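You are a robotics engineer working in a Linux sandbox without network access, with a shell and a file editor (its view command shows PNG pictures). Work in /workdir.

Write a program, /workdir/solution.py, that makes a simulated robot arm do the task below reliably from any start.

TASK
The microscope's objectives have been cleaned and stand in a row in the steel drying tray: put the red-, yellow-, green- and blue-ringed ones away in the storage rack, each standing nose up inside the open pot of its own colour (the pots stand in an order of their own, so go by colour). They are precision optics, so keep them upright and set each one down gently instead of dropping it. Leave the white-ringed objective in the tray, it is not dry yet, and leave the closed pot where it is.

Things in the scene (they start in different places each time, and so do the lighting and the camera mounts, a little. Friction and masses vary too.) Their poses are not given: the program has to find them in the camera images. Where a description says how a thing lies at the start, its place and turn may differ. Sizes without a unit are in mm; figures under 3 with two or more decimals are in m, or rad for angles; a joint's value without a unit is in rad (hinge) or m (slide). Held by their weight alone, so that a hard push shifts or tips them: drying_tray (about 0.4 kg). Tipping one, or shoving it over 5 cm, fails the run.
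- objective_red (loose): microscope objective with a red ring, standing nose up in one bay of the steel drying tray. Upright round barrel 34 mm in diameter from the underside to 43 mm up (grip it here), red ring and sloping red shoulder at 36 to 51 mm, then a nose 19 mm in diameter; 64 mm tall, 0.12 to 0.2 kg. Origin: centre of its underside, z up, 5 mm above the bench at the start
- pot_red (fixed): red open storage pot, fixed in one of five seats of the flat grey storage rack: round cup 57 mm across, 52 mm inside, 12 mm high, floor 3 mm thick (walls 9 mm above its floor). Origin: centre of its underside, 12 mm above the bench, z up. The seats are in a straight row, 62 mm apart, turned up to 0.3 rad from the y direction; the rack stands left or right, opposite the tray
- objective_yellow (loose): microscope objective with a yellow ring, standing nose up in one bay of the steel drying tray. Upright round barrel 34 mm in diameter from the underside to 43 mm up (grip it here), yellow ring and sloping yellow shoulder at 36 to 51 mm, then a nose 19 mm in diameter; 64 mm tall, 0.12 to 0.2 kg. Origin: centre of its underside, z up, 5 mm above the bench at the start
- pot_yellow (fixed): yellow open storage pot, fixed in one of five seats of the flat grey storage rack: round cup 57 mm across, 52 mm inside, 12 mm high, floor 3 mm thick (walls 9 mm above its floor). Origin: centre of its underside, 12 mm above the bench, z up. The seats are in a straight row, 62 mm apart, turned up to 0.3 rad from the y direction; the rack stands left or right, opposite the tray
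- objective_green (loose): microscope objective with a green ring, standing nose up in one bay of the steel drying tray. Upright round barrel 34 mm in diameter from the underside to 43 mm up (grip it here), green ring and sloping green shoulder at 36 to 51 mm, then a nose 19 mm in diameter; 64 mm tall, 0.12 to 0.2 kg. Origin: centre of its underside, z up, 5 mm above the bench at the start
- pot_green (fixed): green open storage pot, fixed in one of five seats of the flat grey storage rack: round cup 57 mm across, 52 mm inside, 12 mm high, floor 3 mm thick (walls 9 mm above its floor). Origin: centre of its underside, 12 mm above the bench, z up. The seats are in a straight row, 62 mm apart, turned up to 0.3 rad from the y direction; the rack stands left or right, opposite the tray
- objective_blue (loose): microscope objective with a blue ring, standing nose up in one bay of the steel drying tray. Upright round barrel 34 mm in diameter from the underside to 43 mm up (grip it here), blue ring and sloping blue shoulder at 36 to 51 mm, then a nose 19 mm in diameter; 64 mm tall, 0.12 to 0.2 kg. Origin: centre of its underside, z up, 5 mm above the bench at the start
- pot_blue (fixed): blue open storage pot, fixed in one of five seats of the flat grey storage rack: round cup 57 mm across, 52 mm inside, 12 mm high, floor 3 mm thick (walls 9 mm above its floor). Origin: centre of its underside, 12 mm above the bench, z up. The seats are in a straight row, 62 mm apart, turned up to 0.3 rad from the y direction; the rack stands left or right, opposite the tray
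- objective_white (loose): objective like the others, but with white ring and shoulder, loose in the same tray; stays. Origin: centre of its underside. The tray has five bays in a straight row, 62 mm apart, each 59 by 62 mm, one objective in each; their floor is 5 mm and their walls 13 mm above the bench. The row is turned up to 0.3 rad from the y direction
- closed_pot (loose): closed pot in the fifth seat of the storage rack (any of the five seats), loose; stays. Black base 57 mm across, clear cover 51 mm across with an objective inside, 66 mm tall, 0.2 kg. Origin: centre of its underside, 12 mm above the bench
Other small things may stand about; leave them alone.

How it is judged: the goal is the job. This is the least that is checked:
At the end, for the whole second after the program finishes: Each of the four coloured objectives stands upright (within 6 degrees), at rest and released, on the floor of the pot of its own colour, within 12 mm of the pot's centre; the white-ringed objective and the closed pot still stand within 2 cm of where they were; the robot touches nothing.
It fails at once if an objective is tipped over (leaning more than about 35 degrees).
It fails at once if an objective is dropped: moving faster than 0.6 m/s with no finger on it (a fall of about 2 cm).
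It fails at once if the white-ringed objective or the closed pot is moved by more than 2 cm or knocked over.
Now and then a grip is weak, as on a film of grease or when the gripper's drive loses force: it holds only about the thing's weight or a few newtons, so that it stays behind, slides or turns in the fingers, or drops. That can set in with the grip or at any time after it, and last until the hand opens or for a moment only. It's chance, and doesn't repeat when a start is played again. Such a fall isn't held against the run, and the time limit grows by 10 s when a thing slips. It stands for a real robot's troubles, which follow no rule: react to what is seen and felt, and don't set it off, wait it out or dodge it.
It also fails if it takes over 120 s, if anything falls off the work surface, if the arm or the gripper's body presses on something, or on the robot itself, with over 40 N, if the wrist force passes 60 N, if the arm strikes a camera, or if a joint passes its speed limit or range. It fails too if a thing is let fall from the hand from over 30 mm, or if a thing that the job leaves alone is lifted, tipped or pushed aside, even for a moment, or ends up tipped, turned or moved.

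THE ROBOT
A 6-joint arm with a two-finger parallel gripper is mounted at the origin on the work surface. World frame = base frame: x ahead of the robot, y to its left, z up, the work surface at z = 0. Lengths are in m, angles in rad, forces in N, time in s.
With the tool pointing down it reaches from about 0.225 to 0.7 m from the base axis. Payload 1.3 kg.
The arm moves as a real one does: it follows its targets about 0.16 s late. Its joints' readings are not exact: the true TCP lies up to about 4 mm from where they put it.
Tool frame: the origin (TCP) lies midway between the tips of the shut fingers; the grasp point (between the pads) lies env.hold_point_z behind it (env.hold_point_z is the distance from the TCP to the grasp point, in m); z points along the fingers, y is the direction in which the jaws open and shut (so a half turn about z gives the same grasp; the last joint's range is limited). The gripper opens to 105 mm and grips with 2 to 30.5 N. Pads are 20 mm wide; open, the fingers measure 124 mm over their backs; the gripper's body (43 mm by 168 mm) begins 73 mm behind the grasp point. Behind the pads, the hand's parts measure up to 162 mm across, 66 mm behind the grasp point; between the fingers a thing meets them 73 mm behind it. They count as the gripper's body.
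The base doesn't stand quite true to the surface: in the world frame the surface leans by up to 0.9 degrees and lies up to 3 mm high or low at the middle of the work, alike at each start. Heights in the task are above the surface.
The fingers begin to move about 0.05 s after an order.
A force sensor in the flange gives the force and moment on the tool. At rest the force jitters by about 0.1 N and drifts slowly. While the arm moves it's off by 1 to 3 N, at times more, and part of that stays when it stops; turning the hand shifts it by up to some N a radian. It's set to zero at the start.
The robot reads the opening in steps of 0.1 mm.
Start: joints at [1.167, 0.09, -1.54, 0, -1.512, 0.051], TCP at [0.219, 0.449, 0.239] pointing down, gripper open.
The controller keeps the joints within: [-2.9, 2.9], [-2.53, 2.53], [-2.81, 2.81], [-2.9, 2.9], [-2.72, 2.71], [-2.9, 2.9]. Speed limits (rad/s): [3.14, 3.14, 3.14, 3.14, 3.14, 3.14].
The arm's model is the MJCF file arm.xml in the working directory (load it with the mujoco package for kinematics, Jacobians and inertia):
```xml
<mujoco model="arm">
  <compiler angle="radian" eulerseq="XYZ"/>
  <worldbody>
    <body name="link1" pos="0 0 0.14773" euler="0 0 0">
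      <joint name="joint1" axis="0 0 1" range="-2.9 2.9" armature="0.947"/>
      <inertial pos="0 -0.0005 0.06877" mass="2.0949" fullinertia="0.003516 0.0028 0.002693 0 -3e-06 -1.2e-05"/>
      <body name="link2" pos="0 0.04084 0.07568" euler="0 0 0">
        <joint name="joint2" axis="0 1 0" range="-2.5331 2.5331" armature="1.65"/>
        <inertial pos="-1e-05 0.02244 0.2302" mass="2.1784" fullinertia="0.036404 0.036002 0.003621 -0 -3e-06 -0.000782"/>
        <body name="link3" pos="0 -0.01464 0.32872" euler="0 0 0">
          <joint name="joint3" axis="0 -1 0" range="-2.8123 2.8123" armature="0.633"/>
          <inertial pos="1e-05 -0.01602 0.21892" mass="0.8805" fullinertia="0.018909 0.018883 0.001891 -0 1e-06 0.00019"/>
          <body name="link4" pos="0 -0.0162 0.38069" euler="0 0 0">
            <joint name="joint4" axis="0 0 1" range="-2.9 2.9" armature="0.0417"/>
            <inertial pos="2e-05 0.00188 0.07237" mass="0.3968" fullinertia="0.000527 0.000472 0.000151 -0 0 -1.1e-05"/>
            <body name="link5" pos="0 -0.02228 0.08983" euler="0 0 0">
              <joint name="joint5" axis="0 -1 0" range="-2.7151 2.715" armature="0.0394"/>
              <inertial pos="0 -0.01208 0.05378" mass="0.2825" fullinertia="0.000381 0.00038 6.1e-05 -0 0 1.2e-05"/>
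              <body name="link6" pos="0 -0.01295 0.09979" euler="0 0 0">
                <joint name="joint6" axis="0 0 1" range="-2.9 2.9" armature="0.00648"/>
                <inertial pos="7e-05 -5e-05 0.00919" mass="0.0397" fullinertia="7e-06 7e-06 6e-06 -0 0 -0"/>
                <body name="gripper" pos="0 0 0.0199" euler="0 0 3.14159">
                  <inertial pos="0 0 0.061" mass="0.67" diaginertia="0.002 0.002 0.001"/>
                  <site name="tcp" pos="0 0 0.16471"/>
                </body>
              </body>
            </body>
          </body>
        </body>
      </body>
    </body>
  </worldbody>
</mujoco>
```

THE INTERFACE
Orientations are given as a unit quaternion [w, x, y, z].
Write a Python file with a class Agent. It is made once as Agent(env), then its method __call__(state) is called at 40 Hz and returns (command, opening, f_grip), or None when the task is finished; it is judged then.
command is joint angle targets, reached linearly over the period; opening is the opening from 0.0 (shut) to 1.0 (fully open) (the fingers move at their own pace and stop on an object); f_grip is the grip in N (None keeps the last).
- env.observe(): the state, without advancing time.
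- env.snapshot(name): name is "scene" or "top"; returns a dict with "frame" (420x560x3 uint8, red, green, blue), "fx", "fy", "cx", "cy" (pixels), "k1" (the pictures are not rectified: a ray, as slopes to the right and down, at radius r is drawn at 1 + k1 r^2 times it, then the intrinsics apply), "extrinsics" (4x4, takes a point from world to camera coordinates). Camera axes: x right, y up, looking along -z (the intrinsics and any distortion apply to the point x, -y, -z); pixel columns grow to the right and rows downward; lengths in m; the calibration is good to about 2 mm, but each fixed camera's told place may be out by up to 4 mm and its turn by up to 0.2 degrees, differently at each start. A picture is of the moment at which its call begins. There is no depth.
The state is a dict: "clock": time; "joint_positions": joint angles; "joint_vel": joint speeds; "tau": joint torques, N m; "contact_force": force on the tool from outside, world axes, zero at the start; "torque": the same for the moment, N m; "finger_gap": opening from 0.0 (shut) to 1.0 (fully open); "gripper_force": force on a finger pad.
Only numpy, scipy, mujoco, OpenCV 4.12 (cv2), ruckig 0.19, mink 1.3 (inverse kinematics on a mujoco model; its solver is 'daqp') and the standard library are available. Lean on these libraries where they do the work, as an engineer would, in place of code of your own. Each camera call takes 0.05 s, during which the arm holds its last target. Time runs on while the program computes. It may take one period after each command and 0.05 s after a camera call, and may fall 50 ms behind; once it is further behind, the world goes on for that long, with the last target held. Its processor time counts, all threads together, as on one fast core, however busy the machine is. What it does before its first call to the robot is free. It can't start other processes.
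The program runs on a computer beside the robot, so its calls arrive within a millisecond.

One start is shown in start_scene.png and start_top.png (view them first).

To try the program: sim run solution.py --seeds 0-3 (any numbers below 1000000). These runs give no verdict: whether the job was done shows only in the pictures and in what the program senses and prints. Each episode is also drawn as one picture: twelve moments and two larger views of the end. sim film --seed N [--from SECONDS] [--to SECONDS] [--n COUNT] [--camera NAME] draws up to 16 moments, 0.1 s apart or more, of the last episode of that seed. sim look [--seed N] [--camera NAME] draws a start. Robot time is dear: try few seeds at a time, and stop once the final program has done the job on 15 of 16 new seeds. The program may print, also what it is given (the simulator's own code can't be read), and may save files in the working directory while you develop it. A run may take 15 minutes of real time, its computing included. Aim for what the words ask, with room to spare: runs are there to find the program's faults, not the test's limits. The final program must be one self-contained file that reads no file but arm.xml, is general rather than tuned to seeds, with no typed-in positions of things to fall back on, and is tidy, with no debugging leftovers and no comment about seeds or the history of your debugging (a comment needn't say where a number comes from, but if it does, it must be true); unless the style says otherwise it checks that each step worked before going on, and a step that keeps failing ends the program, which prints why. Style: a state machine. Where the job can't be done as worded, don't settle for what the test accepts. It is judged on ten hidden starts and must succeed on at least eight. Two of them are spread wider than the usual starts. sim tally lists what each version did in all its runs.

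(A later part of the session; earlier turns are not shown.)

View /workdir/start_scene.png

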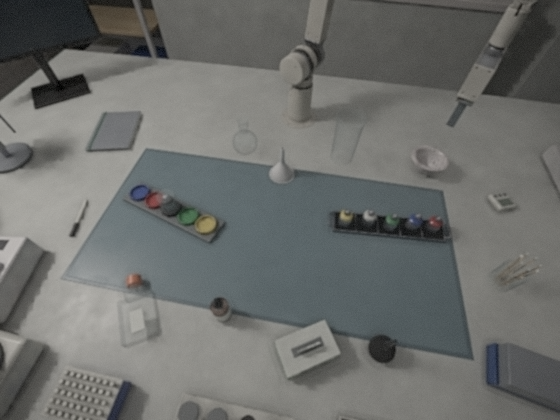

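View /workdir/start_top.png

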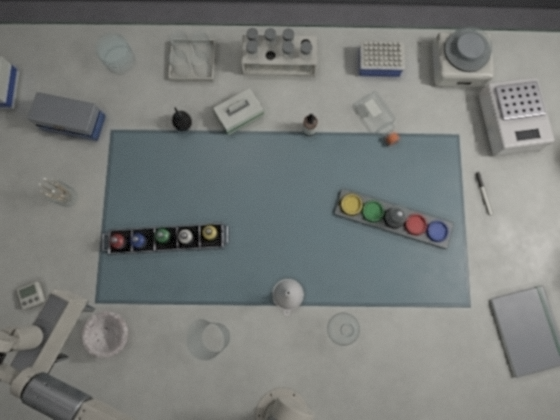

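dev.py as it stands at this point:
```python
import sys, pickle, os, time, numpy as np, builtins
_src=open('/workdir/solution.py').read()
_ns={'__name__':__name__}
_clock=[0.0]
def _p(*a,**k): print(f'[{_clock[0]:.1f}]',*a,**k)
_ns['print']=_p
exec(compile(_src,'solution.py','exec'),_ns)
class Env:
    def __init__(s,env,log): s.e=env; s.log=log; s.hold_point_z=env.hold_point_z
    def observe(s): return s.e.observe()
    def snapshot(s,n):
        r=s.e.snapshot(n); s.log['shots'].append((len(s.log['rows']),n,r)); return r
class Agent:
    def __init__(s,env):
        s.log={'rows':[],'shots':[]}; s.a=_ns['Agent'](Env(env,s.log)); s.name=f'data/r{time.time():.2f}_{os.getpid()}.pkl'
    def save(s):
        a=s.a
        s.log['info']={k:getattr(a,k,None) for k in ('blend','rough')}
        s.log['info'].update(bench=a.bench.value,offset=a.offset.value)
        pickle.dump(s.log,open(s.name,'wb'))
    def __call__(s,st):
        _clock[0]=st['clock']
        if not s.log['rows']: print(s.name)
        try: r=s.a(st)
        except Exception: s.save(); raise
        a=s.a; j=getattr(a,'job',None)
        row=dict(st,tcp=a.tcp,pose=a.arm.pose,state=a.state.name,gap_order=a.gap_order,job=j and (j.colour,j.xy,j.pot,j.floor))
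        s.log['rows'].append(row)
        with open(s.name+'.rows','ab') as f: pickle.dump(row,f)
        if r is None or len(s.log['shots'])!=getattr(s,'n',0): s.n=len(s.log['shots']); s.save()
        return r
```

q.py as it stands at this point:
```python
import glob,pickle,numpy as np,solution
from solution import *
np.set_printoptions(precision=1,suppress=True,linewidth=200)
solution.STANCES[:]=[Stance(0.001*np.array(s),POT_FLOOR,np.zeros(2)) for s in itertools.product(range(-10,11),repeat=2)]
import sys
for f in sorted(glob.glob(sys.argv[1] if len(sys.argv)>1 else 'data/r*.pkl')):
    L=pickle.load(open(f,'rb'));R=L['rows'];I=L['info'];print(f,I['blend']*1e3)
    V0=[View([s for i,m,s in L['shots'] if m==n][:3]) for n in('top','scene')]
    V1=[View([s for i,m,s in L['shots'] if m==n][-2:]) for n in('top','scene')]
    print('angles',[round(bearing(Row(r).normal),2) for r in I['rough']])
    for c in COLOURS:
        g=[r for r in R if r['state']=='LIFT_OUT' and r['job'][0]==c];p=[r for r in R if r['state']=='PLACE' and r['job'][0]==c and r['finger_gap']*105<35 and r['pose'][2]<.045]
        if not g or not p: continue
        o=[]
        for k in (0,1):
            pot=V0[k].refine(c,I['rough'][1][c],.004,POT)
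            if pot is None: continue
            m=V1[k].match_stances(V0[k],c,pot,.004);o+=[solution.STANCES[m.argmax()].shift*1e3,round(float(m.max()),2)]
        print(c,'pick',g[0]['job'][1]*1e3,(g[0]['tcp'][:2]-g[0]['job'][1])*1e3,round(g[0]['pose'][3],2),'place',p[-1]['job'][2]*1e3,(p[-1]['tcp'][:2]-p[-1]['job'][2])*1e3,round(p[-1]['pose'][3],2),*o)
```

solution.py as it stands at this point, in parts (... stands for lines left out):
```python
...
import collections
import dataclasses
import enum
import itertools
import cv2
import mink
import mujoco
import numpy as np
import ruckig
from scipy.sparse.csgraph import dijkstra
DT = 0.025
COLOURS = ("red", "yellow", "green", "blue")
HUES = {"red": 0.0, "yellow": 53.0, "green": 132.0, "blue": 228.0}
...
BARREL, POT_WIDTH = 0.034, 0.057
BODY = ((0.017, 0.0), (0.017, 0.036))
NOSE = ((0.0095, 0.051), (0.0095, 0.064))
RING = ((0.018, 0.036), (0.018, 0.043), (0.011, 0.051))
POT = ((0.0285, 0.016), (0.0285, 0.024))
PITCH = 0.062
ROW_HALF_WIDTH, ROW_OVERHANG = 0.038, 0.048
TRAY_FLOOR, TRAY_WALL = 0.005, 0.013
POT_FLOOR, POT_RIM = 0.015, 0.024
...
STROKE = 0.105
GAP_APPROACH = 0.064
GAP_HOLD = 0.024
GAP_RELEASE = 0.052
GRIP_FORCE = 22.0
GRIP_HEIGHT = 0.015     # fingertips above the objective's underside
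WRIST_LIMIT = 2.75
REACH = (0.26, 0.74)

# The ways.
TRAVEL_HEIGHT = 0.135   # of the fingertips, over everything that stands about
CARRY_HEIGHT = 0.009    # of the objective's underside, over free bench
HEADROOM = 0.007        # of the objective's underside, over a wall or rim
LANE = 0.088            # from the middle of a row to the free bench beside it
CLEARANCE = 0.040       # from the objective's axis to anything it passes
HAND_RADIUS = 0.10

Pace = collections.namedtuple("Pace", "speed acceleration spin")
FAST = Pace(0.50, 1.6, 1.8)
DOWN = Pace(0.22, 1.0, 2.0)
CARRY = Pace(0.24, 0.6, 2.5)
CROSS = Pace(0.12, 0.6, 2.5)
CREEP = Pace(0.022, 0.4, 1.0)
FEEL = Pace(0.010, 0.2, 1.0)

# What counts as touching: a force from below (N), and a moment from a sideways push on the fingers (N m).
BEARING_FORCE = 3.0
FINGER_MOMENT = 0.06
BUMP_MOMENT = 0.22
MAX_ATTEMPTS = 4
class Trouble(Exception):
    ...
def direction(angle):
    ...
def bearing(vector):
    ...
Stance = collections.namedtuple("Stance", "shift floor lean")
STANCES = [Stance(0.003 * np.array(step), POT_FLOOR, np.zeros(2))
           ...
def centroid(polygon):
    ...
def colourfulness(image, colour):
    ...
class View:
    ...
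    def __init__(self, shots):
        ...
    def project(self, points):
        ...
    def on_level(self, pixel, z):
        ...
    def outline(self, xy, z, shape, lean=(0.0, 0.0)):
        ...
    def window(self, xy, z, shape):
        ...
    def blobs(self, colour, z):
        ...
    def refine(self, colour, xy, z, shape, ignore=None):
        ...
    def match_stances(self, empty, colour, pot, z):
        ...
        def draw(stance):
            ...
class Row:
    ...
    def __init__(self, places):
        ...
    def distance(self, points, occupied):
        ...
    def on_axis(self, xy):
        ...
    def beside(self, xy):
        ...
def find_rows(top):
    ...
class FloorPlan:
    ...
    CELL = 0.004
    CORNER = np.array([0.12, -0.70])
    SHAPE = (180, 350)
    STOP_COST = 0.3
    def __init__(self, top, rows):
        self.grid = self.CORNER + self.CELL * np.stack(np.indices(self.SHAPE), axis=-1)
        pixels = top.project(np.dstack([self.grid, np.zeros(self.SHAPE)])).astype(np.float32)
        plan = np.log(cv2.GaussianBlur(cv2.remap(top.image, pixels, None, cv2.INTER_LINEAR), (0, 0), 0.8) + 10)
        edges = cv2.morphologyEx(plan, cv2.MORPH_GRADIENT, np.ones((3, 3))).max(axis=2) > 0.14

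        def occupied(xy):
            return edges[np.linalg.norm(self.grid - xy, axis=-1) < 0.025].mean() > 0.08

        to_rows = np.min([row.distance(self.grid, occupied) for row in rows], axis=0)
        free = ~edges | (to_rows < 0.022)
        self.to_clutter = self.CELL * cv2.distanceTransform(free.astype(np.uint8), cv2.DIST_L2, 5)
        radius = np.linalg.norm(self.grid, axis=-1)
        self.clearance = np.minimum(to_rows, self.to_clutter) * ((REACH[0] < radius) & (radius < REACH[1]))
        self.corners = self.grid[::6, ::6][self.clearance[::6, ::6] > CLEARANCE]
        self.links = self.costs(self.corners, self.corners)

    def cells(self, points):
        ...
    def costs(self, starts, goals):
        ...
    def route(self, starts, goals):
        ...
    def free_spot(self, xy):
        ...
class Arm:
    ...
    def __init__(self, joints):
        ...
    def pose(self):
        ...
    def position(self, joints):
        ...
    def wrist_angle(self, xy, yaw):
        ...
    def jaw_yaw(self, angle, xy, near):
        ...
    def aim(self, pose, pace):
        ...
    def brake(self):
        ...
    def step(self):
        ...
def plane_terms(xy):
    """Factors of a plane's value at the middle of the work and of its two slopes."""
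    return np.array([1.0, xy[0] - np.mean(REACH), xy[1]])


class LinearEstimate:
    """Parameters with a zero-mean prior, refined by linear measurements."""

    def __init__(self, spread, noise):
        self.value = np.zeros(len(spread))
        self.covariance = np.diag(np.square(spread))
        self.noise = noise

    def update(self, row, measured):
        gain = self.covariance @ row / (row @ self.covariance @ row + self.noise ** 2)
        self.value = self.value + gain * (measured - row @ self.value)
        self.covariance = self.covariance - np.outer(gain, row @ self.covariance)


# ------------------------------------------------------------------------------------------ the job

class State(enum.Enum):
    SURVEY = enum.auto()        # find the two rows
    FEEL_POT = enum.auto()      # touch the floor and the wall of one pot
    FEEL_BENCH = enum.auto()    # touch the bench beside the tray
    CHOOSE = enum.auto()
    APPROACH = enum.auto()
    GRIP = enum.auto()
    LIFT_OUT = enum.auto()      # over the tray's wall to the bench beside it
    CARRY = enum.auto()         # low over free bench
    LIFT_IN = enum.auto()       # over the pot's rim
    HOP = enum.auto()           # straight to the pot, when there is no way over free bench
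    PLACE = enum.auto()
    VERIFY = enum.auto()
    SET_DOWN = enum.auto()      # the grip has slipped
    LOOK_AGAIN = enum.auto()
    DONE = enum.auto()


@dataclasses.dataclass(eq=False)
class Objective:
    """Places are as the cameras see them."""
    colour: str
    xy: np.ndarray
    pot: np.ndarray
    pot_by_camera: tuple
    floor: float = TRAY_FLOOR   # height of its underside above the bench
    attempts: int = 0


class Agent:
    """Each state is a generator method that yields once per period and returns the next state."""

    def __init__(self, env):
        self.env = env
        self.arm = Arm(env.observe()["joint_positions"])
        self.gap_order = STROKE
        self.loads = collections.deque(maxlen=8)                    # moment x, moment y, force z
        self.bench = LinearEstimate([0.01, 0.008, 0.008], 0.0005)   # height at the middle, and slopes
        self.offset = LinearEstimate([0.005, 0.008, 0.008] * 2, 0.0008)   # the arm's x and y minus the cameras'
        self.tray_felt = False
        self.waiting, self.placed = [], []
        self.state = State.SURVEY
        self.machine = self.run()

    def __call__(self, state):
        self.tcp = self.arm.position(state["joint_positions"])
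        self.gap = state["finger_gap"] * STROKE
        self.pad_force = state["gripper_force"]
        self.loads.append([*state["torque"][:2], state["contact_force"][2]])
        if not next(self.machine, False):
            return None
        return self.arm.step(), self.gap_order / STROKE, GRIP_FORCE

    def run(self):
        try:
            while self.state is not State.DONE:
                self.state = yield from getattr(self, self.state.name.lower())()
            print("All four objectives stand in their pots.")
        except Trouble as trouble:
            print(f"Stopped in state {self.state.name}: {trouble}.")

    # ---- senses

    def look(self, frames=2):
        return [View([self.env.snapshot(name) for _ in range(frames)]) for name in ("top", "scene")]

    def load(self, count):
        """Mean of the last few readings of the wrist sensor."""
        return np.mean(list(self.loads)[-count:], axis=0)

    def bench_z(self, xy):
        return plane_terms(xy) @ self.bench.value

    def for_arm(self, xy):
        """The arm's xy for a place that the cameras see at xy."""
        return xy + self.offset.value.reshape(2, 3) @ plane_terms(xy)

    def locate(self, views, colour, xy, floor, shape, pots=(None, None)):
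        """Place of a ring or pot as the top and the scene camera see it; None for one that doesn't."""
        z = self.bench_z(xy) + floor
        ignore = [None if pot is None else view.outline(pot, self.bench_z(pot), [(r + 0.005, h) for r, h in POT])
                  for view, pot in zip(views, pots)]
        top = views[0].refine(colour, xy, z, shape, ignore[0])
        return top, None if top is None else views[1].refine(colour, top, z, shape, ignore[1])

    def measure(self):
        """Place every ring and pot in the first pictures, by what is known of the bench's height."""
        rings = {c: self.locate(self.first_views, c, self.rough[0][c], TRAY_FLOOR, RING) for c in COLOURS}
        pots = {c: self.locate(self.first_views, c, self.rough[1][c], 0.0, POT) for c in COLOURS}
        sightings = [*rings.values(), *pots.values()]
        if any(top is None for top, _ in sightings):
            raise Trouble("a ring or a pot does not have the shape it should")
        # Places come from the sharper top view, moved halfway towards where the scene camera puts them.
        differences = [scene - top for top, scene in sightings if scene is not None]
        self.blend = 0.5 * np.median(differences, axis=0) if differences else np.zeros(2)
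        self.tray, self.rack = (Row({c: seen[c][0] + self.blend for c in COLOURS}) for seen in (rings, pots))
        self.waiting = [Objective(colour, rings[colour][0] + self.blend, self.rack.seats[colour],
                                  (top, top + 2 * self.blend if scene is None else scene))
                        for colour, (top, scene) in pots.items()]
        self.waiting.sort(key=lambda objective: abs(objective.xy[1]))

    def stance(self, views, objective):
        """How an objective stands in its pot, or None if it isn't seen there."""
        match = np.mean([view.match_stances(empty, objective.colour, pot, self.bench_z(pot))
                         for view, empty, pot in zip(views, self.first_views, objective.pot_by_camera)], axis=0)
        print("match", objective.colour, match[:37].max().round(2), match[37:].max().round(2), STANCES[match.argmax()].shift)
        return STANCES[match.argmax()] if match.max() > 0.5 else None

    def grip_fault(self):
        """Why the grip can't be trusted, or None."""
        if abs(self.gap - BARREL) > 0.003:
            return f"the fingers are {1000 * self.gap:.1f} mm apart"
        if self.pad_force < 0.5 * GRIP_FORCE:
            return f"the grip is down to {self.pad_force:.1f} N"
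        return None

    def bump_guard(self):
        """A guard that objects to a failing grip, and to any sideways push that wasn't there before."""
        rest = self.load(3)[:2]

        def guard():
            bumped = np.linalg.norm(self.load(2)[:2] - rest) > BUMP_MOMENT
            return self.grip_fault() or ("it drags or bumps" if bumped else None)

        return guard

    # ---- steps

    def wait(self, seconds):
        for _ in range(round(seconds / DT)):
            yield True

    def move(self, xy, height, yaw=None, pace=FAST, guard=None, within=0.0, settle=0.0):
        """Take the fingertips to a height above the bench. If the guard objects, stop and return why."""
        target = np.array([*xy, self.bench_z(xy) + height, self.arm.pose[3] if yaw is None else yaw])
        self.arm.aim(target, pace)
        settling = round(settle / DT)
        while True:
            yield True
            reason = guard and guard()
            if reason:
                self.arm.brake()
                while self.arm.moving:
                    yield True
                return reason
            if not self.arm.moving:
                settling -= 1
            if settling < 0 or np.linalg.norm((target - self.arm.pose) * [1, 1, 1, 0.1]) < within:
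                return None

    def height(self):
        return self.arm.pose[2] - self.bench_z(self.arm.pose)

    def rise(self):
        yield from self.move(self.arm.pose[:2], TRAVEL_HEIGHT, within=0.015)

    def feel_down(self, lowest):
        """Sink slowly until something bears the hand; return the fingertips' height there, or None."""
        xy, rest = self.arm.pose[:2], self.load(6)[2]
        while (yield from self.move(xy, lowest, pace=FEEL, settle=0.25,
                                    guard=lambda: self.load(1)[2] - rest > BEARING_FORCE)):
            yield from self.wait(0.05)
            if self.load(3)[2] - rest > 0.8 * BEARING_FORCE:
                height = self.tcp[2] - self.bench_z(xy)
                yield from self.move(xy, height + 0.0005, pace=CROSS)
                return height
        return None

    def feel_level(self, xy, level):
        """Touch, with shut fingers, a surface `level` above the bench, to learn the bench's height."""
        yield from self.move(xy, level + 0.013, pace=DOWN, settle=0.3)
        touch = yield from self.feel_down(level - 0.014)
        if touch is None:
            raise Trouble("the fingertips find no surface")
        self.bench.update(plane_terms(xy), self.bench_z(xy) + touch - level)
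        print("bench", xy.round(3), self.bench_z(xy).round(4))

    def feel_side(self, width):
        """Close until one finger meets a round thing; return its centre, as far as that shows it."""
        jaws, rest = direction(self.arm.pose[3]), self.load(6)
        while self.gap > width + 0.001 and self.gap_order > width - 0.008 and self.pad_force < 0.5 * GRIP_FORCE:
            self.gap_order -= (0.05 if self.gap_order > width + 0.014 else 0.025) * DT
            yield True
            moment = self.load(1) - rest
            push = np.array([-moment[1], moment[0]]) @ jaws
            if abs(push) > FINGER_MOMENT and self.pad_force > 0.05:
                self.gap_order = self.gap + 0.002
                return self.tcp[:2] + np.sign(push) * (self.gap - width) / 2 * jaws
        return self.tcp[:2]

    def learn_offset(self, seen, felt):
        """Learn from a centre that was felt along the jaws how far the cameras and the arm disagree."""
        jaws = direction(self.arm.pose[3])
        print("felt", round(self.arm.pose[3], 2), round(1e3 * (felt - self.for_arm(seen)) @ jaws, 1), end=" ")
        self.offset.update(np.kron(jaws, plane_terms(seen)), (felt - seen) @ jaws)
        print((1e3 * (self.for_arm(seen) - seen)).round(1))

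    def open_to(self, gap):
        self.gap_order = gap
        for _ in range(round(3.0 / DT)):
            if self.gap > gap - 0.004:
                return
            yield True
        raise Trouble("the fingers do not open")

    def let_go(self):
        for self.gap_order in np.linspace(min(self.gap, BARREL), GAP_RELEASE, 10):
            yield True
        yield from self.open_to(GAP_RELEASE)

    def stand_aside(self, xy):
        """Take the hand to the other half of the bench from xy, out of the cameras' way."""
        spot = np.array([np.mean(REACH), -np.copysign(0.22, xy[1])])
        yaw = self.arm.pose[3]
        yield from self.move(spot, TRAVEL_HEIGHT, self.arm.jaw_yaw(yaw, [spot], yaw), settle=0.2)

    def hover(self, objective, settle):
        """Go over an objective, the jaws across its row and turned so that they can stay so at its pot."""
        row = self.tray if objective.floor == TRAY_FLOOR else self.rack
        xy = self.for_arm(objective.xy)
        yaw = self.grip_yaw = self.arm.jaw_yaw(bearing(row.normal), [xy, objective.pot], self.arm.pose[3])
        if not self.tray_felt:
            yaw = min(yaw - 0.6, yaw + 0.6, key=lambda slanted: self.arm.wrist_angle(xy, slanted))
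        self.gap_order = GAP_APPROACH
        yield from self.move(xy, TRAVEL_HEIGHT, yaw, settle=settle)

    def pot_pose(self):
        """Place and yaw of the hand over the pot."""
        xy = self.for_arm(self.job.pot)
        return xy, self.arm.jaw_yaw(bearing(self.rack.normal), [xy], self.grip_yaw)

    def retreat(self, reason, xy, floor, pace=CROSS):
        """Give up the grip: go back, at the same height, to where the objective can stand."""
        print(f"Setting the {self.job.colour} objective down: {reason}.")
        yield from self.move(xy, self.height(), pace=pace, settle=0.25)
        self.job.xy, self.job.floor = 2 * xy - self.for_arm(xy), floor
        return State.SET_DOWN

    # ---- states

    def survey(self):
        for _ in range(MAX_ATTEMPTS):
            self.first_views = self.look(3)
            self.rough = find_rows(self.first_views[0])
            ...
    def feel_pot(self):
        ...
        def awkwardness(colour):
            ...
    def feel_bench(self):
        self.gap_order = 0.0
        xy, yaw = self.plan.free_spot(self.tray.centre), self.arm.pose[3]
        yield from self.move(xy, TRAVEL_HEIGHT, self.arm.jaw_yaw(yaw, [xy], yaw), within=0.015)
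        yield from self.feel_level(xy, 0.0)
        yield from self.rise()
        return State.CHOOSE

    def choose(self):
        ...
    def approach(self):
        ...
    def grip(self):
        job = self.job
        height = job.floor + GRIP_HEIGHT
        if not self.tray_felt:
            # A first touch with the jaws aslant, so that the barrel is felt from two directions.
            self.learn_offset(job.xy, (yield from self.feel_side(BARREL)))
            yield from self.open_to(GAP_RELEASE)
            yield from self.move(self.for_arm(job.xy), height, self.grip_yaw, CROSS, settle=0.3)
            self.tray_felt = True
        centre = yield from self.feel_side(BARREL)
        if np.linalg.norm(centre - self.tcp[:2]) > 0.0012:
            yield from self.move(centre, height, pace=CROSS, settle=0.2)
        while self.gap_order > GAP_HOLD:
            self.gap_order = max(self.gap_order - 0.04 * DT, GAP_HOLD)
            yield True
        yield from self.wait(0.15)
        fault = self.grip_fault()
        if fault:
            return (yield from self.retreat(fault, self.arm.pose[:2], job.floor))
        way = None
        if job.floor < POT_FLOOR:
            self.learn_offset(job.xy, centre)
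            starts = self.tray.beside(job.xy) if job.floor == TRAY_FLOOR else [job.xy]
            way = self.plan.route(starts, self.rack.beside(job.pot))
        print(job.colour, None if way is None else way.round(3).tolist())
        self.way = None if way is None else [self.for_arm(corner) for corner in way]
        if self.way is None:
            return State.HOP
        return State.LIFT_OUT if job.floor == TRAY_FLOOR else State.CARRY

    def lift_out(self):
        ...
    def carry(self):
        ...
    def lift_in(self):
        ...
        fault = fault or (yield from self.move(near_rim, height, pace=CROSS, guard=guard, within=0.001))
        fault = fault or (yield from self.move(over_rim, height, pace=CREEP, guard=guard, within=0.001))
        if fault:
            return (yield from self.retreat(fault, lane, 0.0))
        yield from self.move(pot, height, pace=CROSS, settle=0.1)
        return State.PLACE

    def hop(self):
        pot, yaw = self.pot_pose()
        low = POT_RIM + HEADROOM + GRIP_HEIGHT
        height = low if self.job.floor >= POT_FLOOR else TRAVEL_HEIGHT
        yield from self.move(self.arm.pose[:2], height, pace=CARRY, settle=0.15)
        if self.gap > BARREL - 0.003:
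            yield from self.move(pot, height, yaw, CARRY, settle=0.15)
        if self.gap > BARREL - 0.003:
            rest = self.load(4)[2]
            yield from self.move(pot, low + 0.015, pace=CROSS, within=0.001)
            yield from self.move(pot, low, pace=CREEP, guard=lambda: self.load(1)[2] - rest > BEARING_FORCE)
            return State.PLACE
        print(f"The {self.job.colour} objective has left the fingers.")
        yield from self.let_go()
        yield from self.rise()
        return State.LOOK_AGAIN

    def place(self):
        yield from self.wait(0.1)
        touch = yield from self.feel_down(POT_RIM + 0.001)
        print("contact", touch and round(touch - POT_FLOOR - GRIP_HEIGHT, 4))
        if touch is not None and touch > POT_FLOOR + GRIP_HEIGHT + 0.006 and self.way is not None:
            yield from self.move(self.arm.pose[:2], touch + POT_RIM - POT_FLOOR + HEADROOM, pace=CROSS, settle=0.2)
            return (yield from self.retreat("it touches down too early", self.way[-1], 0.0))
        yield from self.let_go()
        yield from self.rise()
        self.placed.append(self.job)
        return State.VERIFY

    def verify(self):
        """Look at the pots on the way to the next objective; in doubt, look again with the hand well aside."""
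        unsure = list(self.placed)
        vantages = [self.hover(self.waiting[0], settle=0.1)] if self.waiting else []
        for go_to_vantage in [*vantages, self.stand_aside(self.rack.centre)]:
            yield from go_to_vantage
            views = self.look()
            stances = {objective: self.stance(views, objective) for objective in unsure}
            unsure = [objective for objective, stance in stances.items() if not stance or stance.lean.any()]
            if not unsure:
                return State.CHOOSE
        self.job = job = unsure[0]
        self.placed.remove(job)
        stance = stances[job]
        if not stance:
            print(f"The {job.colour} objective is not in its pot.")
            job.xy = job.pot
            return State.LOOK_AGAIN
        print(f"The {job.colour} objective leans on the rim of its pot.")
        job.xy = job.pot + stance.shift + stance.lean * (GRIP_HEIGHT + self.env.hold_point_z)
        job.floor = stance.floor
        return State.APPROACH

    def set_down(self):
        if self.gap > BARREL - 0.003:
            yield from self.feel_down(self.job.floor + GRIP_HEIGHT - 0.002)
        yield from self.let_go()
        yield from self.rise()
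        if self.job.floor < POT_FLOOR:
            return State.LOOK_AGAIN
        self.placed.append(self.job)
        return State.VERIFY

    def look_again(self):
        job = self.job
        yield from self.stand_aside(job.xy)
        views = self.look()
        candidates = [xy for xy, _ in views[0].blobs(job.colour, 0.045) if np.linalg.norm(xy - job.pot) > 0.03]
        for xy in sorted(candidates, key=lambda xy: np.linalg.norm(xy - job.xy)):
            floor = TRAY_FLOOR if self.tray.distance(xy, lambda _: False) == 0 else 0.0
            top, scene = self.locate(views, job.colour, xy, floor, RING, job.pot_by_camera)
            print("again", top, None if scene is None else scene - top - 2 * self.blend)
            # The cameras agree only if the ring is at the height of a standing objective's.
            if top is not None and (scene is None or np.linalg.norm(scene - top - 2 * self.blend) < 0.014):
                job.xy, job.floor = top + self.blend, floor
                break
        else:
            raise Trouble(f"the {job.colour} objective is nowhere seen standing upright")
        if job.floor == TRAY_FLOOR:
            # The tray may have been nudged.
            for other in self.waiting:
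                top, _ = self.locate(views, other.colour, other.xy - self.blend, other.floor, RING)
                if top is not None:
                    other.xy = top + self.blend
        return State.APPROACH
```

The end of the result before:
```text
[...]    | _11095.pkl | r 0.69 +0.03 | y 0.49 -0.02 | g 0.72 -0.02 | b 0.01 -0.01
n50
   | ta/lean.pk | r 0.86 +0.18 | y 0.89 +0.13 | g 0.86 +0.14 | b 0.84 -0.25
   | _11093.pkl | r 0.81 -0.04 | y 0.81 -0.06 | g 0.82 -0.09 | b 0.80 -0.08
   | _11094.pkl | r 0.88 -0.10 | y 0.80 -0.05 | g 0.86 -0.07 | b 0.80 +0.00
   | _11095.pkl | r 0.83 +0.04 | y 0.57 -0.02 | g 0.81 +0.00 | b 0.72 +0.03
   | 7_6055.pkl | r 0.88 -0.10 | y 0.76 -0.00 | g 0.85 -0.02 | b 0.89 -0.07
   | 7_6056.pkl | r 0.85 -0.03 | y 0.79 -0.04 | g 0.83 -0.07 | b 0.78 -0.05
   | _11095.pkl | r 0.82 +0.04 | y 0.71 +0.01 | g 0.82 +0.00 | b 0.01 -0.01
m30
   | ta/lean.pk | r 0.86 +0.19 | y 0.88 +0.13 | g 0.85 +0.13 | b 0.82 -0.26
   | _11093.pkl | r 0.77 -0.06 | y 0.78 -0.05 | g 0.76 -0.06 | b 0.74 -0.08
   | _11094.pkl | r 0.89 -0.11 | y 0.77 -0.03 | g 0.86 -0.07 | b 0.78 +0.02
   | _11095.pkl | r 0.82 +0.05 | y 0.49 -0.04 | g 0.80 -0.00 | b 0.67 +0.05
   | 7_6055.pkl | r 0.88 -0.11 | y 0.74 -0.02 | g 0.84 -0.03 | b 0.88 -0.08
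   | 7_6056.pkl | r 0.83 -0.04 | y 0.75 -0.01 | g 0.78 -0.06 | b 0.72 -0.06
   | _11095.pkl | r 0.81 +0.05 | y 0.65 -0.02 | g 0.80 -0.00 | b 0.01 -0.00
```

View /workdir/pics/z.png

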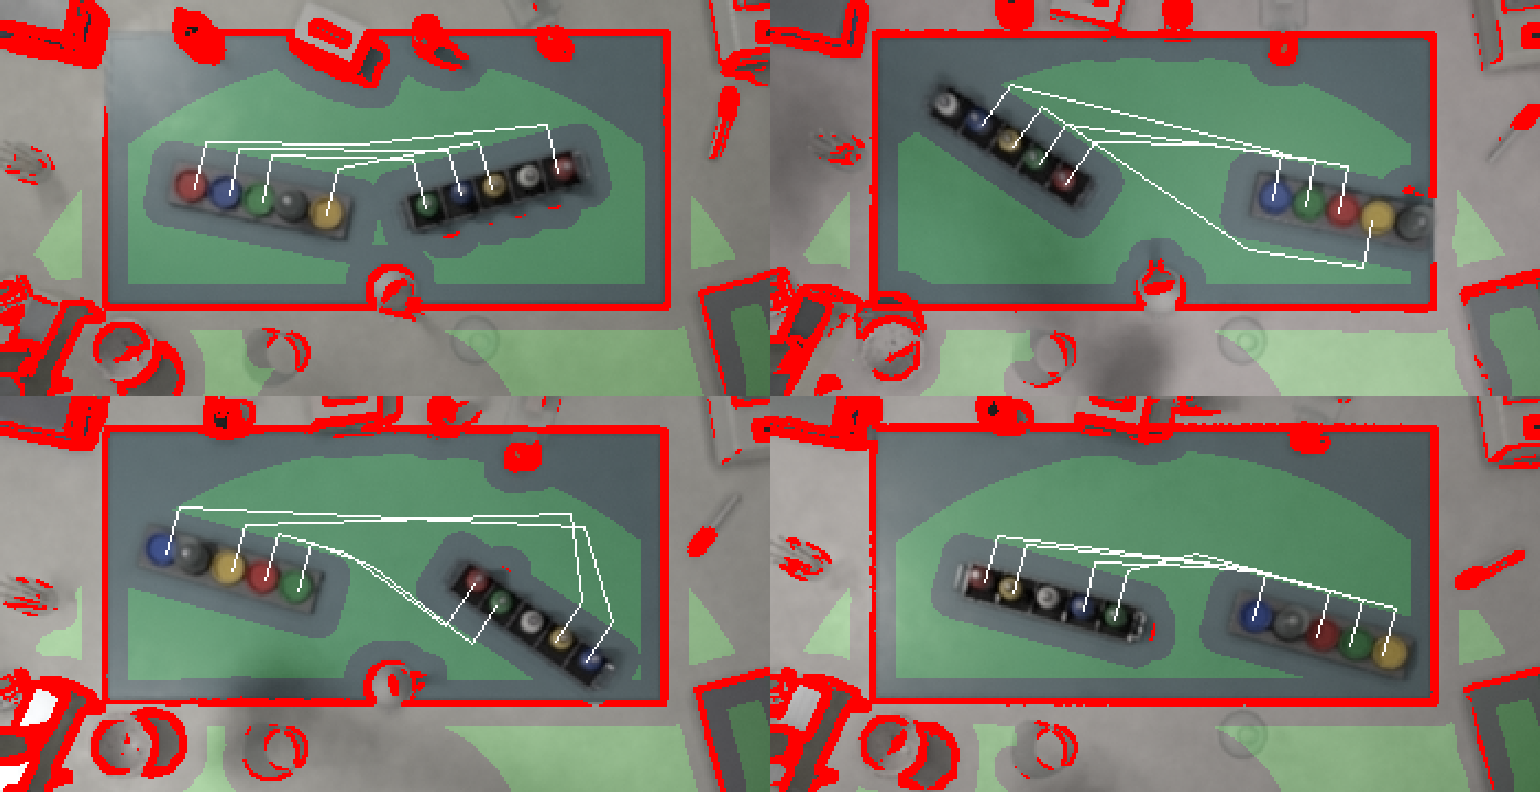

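```bash
cd /workdir; cat > ed.py <<'E'
class Ed:
    def __init__(s): s.s=open('solution.py').read()
    def rep(s,a,b,n=1):
        assert s.s.count(a)==n,(a,s.s.count(a)); s.s=s.s.replace(a,b)
    def between(s,a,b,new):
        assert s.s.count(a)==1,a
        i=s.s.index(a);j=s.s.index(b,i) if b else len(s.s);s.s=s.s[:i]+new+s.s[j:]
    def save(s): open('solution.py','w').write(s.s)
E
python - <<'E'
from ed import Ed
e=Ed();rep,between=e.rep,e.between
rep("REACH = (0.26, 0.74)","REACH = (0.26, 0.75)")
rep("(to_rows < 0.022)","(to_rows < 0.035)   # edges close to a row are its own, or its shadows")
rep("self.pad_force < 0.5 * GRIP_FORCE:\n            return f","self.pad_force < 0.75 * GRIP_FORCE:\n            return f")
rep('''        if abs(self.gap - BARREL) > 0.003:
            return f"the fingers are {1000 * self.gap:.1f} mm apart"
''','''        if not self.holding:
            return "it is not between the pads"
        if self.gap > BARREL + 0.002:
            return f"the fingers are {1000 * self.gap:.1f} mm apart"
''')
rep("        self.tray_felt = False\n","        self.tray_felt = self.holding = False\n")
rep('''        if not next(self.machine, False):''','''        if self.holding and self.gap < BARREL - 0.003:
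            # The barrel has left the pads: open at once, or the fingers would drag it over by its nose.
            self.holding, self.gap_order = False, GAP_APPROACH
        if not next(self.machine, False):''')
rep('''    attempts: int = 0
''','''    attempts: int = 0
    seated: bool = False        # whether it was felt to touch down at the height of its pot's floor
''')
between('''        print("match"''',"    def grip_fault",'''        print("match", objective.colour, match[:37].max().round(2), (match[37:].max() - match[:37].max()).round(2), STANCES[match.argmax()].shift)
        if match.max() < 0.5:
            return None
        # Shadows can look like a lean, so a lean must fit clearly better, the more so against the sense of touch.
        match -= (0.11 if objective.seated else 0.06) * np.array([stance.lean.any() for stance in STANCES])
        return STANCES[match.argmax()]

''')
rep('''        for self.gap_order in np.linspace(min(self.gap, BARREL), GAP_RELEASE, 10):
            yield True
        yield from self.open_to(GAP_RELEASE)
''','''        if self.holding:
            self.holding = False
            for gap in np.linspace(BARREL, GAP_RELEASE, 10):
                self.gap_order = gap
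                yield True
        yield from self.open_to(self.gap_order)
        yield from self.rise()
''')
rep("        yield from self.let_go()\n        yield from self.rise()\n","        yield from self.let_go()\n",3)
between("    def retreat","    # ---- states",'''    def retreat(self, reason, xy, floor):
        """Give up the grip: go back, at the same height, to where the objective can stand."""
        print(f"Setting the {self.job.colour} objective down: {reason}.")
        if self.holding:
            yield from self.move(xy, self.height(), pace=BACK, guard=lambda: not self.holding, settle=0.25)
        xy = self.arm.pose[:2]
        self.job.xy, self.job.floor = xy - (self.for_arm(xy) - xy), floor
        return State.SET_DOWN

''')
rep("CREEP = Pace","BACK = Pace(0.06, 0.4, 1.0)\nCREEP = Pace")
rep('''        xy, yaw = self.plan.free_spot(self.tray.centre), self.arm.pose[3]
        yield from self.move(xy, TRAVEL_HEIGHT, self.arm.jaw_yaw(yaw, [xy], yaw), within=0.015)
''','''        xy = self.plan.free_spot(self.tray.centre)
        yaw = self.arm.jaw_yaw(bearing(self.tray.axis), [xy], self.arm.pose[3])
        yield from self.move(xy, TRAVEL_HEIGHT, yaw, within=0.015)
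''')
between("        centre = yield from self.feel_side(BARREL)","        print(job.colour, None",'''        centre = yield from self.feel_side(BARREL)
        if job.floor < POT_FLOOR:
            self.learn_offset(job.xy, centre)
            sideways = direction(self.grip_yaw + np.pi / 2)
            centre = centre + sideways * ((self.for_arm(job.xy) - centre) @ sideways)
        if np.linalg.norm(centre - self.tcp[:2]) > 0.0012:
            self.gap_order = self.gap + 0.002
            yield from self.move(centre, height, pace=CROSS, settle=0.25)
        while self.gap_order > GAP_HOLD:
            self.gap_order = max(self.gap_order - 0.04 * DT, GAP_HOLD)
            yield True
        self.holding = True
        yield from self.wait(0.15)
        fault = self.grip_fault()
        if fault:
            return (yield from self.retreat(fault, self.arm.pose[:2], job.floor))
        starts = self.tray.beside(job.xy) if job.floor == TRAY_FLOOR else [job.xy]
        way = self.plan.route(starts, self.rack.beside(job.pot)) if job.floor < POT_FLOOR else None
''')
between("    def hop(self):","    def verify",'''    def hop(self):
        pot, yaw = self.pot_pose()
        low = POT_RIM + HEADROOM + GRIP_HEIGHT
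        height = low if self.job.floor >= POT_FLOOR else TRAVEL_HEIGHT
        fault = yield from self.move(self.arm.pose[:2], height, pace=CROSS, guard=self.grip_fault, settle=0.15)
        if fault:
            return (yield from self.retreat(fault, self.arm.pose[:2], self.job.floor))
        for level, pace in ((height, CARRY), (min(height, low + 0.015), CROSS), (low, FEEL)):
            rest = self.load(4)[2]
            yield from self.move(pot, level, yaw, pace, settle=0.1, guard=lambda: (
                not self.holding or pace is FEEL and self.load(2)[2] - rest > BEARING_FORCE))
            if not self.holding:
                return (yield from self.retreat(self.grip_fault(), pot, 0.0))
        return State.PLACE

    def place(self):
        yield from self.wait(0.1)
        touch = yield from self.feel_down(POT_RIM + 0.001)
        early = -np.inf if touch is None else touch - POT_FLOOR - GRIP_HEIGHT
        print("contact", round(early, 4))
        if early > 0.006 and self.way is not None:
            yield from self.move(self.arm.pose[:2], touch + POT_RIM - POT_FLOOR + HEADROOM, pace=CROSS, settle=0.2)
            return (yield from self.retreat("it touches down too early", self.way[-1], 0.0))
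        self.job.seated = abs(early) < 0.003
        yield from self.let_go()
        self.placed.append(self.job)
        return State.VERIFY

''')
between("    def set_down(self):","        for xy in sorted(candidates",'''    def set_down(self):
        if self.holding:
            yield from self.feel_down(self.job.floor + GRIP_HEIGHT - 0.002)
        yield from self.let_go()
        return State.LOOK_AGAIN

    def look_again(self):
        job = self.job
        job.seated = False
        yield from self.stand_aside(job.xy)
        views = self.look()
        if self.stance(views, job):
            self.placed.append(job)
            return State.VERIFY
        candidates = [xy for xy, _ in views[0].blobs(job.colour, 0.045)] + [job.xy - self.blend]
        candidates = [xy for xy in candidates if np.linalg.norm(xy - job.pot) > POT_WIDTH / 2]
''')
rep("        for xy in sorted(candidates, key=lambda xy: np.linalg.norm(xy - job.xy)):","        for xy in candidates:")
rep('''        candidates = [xy for xy, _ in views[0].blobs(job.colour, 0.045)] + [job.xy - self.blend]
        candidates = [xy for xy in candidates if np.linalg.norm(xy - job.pot) > POT_WIDTH / 2]
        for xy in candidates:
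''','''        # Next to its pot the ring makes no patch of its own, so the place where it was left is tried too.
        patches = [xy for xy, _ in views[0].blobs(job.colour, 0.045) if np.linalg.norm(xy - job.pot) > POT_WIDTH / 2]
        for xy in sorted([*patches, job.xy], key=lambda xy: np.linalg.norm(xy - job.xy) if xy is not job.xy else 0.03):
''')
e.save()
E
mv data/r* old/; sim run dev.py --seeds 5-10 | grep -v -e match -e felt -e bench; python q.py | cut -c1-200
```

```text
seed 5: ran (90.65 s, 0.95 s of it while the program computed)
  peaks (forces smoothed over 0.04 s; joint_speed as a share of its limit): {'wrist_N': 9.8, 'joint_speed': 0.79}
  printed:
    data/r1799214938.75_16574.pkl
    [19.6] red [[0.565, -0.21], [0.6, -0.148], [0.591, 0.194]]
    [31.5] contact 0.0004
    [36.5] green [[0.534, -0.255], [0.6, -0.148], [0.574, 0.134]]
    [48.7] contact -0.0003
    [53.7] yellow [[0.465, -0.358], [0.6, -0.148], [0.608, 0.254]]
    [66.8] contact -0.0003
    [72.3] blue [[0.429, -0.412], [0.6, -0.148], [0.641, 0.373]]
    [86.2] contact -0.0005
    [89.2] All four objectives stand in their pots.
seed 6: ran (95.82 s, 0.97 s of it while the program computed)
  peaks (forces smoothed over 0.04 s; joint_speed as a share of its limit): {'wrist_N': 8.63, 'joint_speed': 0.8}
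  printed:
    data/r1799214939.10_16575.pkl
    [20.9] Setting the yellow objective down: the grip is down to 10.7 N.
    [23.8] again [0.5768349 0.0919468] [ 0.00074096 -0.00038558]
    [27.5] yellow [[0.494, 0.105], [0.481, -0.297]]
    [38.8] contact -0.0002
    [43.8] blue [[0.505, 0.173], [0.48, -0.052], [0.493, -0.173]]
    [55.9] contact -0.0003
    [60.9] red [[0.515, 0.234], [0.48, -0.052], [0.474, -0.358]]
    [73.5] contact -0.0004
    [79.1] green [[0.533, 0.349], [0.48, -0.052], [0.487, -0.235]]
    [91.7] contact -0.0007
    [94.4] All four objectives stand in their pots.
seed 7: ran (83.43 s, 0.91 s of it while the program computed)
  peaks (forces smoothed over 0.04 s; joint_speed as a share of its limit): {'wrist_N': 9.74, 'joint_speed': 0.8}
  printed:
    data/r1799214939.17_16578.pkl
    [20.7] yellow [[0.456, -0.094], [0.408, -0.052], [0.348, 0.247]]
    [32.5] contact -0.0009
    [37.5] red [[0.44, -0.152], [0.372, 0.125]]
    [47.9] contact -0.0003
    [52.9] green [[0.424, -0.212], [0.384, 0.064]]
    [63.6] contact -0.0003
    [68.7] blue [[0.39, -0.334], [0.396, 0.004]]
    [79.7] contact -0.0008
    [82.0] All four objectives stand in their pots.
seed 8: ran (91.07 s, 0.85 s of it while the program computed)
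  peaks (forces smoothed over 0.04 s; joint_speed as a share of its limit): {'wrist_N': 10.2, 'joint_speed': 0.8}
  printed:
    data/r1799214939.11_16579.pkl
    [21.6] yellow [[0.393, 0.048], [0.456, -0.34], [0.498, -0.062]]
    [35.2] contact -0.0012
    [39.7] green [[0.393, 0.115], [0.408, -0.124], [0.489, -0.186]]
    [52.1] contact -0.0002
    [57.0] red [[0.393, 0.174], [0.408, -0.148], [0.484, -0.247]]
    [70.1] contact -0.0003
    [75.3] blue [[0.569, 0.235], [0.648, 0.236], [0.679, -0.014]]
    [87.5] contact -0.0007
    [89.7] All four objectives stand in their pots.
seed 9: ran (87.02 s, 0.99 s of it while the program computed)
  peaks (forces smoothed over 0.04 s; joint_speed as a share of its limit): {'wrist_N': 9.67, 'joint_speed': 0.8}
  printed:
    data/r1799215006.28_20554.pkl
    [20.3] blue [[0.521, -0.019], [0.489, 0.4]]
    [31.8] contact 0.0
    [36.8] yellow [[0.514, -0.078], [0.504, 0.34]]
    [48.2] contact -0.0002
    [53.5] red [[0.5, -0.201], [0.519, 0.28]]
    [65.3] contact -0.0005
    [71.1] green [[0.492, -0.268], [0.549, 0.159]]
    [83.0] contact -0.0029
    [85.5] All four objectives stand in their pots.
seed 10: ran (5.8 s)
  peaks (forces smoothed over 0.04 s; joint_speed as a share of its limit): {'wrist_N': 1.07, 'joint_speed': 0.16}
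  printed:
    data/r1799215007.44_20557.pkl
    [4.5] Stopped in state SURVEY: the cameras do not show a row of objectives and a row of pots.
seed 5 drawn, picture: /workdir/pics/film_17_5.png
seed 6 drawn, picture: /workdir/pics/film_17_6.png
seed 7 drawn, picture: /workdir/pics/film_17_7.png
seed 8 drawn, picture: /workdir/pics/film_17_8.png
seed 9 drawn, picture: /workdir/pics/film_17_9.png
seed 10 drawn, picture: /workdir/pics/film_17_10.png
6 run
data/r1799214938.75_16574.pkl [ 1.5 -0.9]
angles [np.float64(-0.59), np.float64(-0.27)]
red pick [ 494.1 -162.3] [ 2.2 -1.6] -0.59 place [506.2 217.9] [1.  3.9] -0.27 [ 2. -3.] 0.86 [-3.  1.] 0.9
yellow pick [ 392.5 -308.9] [ 2.9 -3.2] -0.59 place [522.9 277.6] [0.8 4.7] -0.27 [ 2. -4.] 0.85 [-1.  0.] 0.89
green pick [ 457.2 -204. ] [ 2.6 -1.7] -0.59 place [489.5 158.2] [1.2 3. ] -0.27 [ 2. -3.] 0.86 [-3. -1.] 0.89
blue pick [ 356.1 -362.9] [ 2.7 -3.6] -0.59 place [556.4 397. ] [0.4 6. ] -0.27 [ 3. -3.] 0.81 [-1.  5.] 0.92
data/r1799214939.10_16575.pkl [ 1.7 -0.6]
angles [np.float64(-0.16), np.float64(-0.1)]
red pick [598.2 220.3] [4.1 1.6] -3.3 place [ 562. -367.] [ 0.7 -0.8] -3.24 [1. 2.] 0.91 [0. 0.] 0.91
yellow pick [578.5  91.3] [3.  1.3] -3.3 place [ 568.2 -305.3] [ 0.9 -0.4] -3.24 [0. 2.] 0.91 [-2. -2.] 0.92
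green pick [618.9 334.8] [4.8 2.1] -3.3 place [ 574.3 -243.6] [ 1.5 -0.2] -3.24 [1. 3.] 0.93 [-1.  1.] 0.91
blue pick [597.8 157.9] [4.  1.5] -3.3 place [ 580.4 -181.9] [ 2.2 -0.2] -3.24 [1. 1.] 0.91 [ 0. -2.] 0.9
data/r1799214939.11_16579.pkl [4.6 0.9]
angles [np.float64(-0.0), np.float64(-0.08)]
red pick [483.2 174.5] [-0.   3.3] -3.14 place [ 571.8 -254.1] [0.7 1.4] -3.22 [2. 3.] 0.88 [-2.  0.] 0.93
yellow pick [481.7  47.6] [-1.4  3. ] -3.14 place [586.1 -68.7] [0.4 2.4] -3.22 [1. 4.] 0.89 [-1.  0.] 0.89
green pick [478.4 114.8] [-0.4  3.5] -3.14 place [ 576.5 -192.3] [0.7 1.6] -3.22 [2. 4.] 0.88 [-2.  1.] 0.77
blue pick [480.  234.9] [0.  3.1] -3.14 place [590.8  -6.8] [0.6 2.5] -3.22 [1. 2.] 0.89 [-2.  2.] 0.86
data/r1799214939.17_16578.pkl [1.2 1.4]
angles [np.float64(-0.27), np.float64(0.19)]
red pick [ 521.9 -174.5] [1.7 0.7] -0.27 place [458.4 142.3] [4.8 1.7] 0.19 [-2. -2.] 0.88 [-1. -2.] 0.94
yellow pick [ 541.5 -117.5] [1.2 1. ] -0.27 place [434.5 264. ] [5.4 2.2] 0.19 [ 0. -3.] 0.88 [-1. -1.] 0.95
green pick [ 511.4 -235.7] [1.2 0.2] -0.27 place [470.4  81.5] [4.1 1.6] 0.19 [-1. -2.] 0.9 [-2. -2.] 0.94
blue pick [ 474.4 -357.3] [1.2 0.1] -0.27 place [482.3  20.6] [3.9 1.2] 0.19 [-3. -3.] 0.89 [-1. -2.] 0.93
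data/r1799215006.28_20554.pkl [-1.1  0.1]
angles [np.float64(-0.11), np.float64(0.25)]
red pick [ 589.  -211.2] [ 3.2 -4.8] -0.11 place [604.4 301.2] [ 0.9 -0.2] 0.25 [ 2. -4.] 0.84 [-2. -3.] 0.88
yellow pick [600.9 -88.3] [ 2.8 -3.7] -0.11 place [589.2 361.4] [0.7 0.6] 0.25 [ 3. -2.] 0.84 [0. 0.] 0.76
green pick [ 578.5 -277.5] [ 1.6 -5.3] -0.11 place [634.7 181. ] [ 1.8 -1.7] 0.25 [ 2. -2.] 0.85 [ 0. -3.] 0.87
blue pick [608.1 -29.2] [ 2.6 -2.5] -0.11 place [574.  421.5] [0.3 1.1] 0.25 [ 5. -2.] 0.85 [0. 0.] 0.8
Traceback (most recent call last):
  File "/workdir/q.py", line 7, in <module>
    L=pickle.load(open(f,'rb'));R=L['rows'];I=L['info'];print(f,I['blend']*1e3)
                                                                ~~~~~~~~~~^~~~
TypeError: unsupported operand type(s) for *: 'NoneType' and 'float'
```

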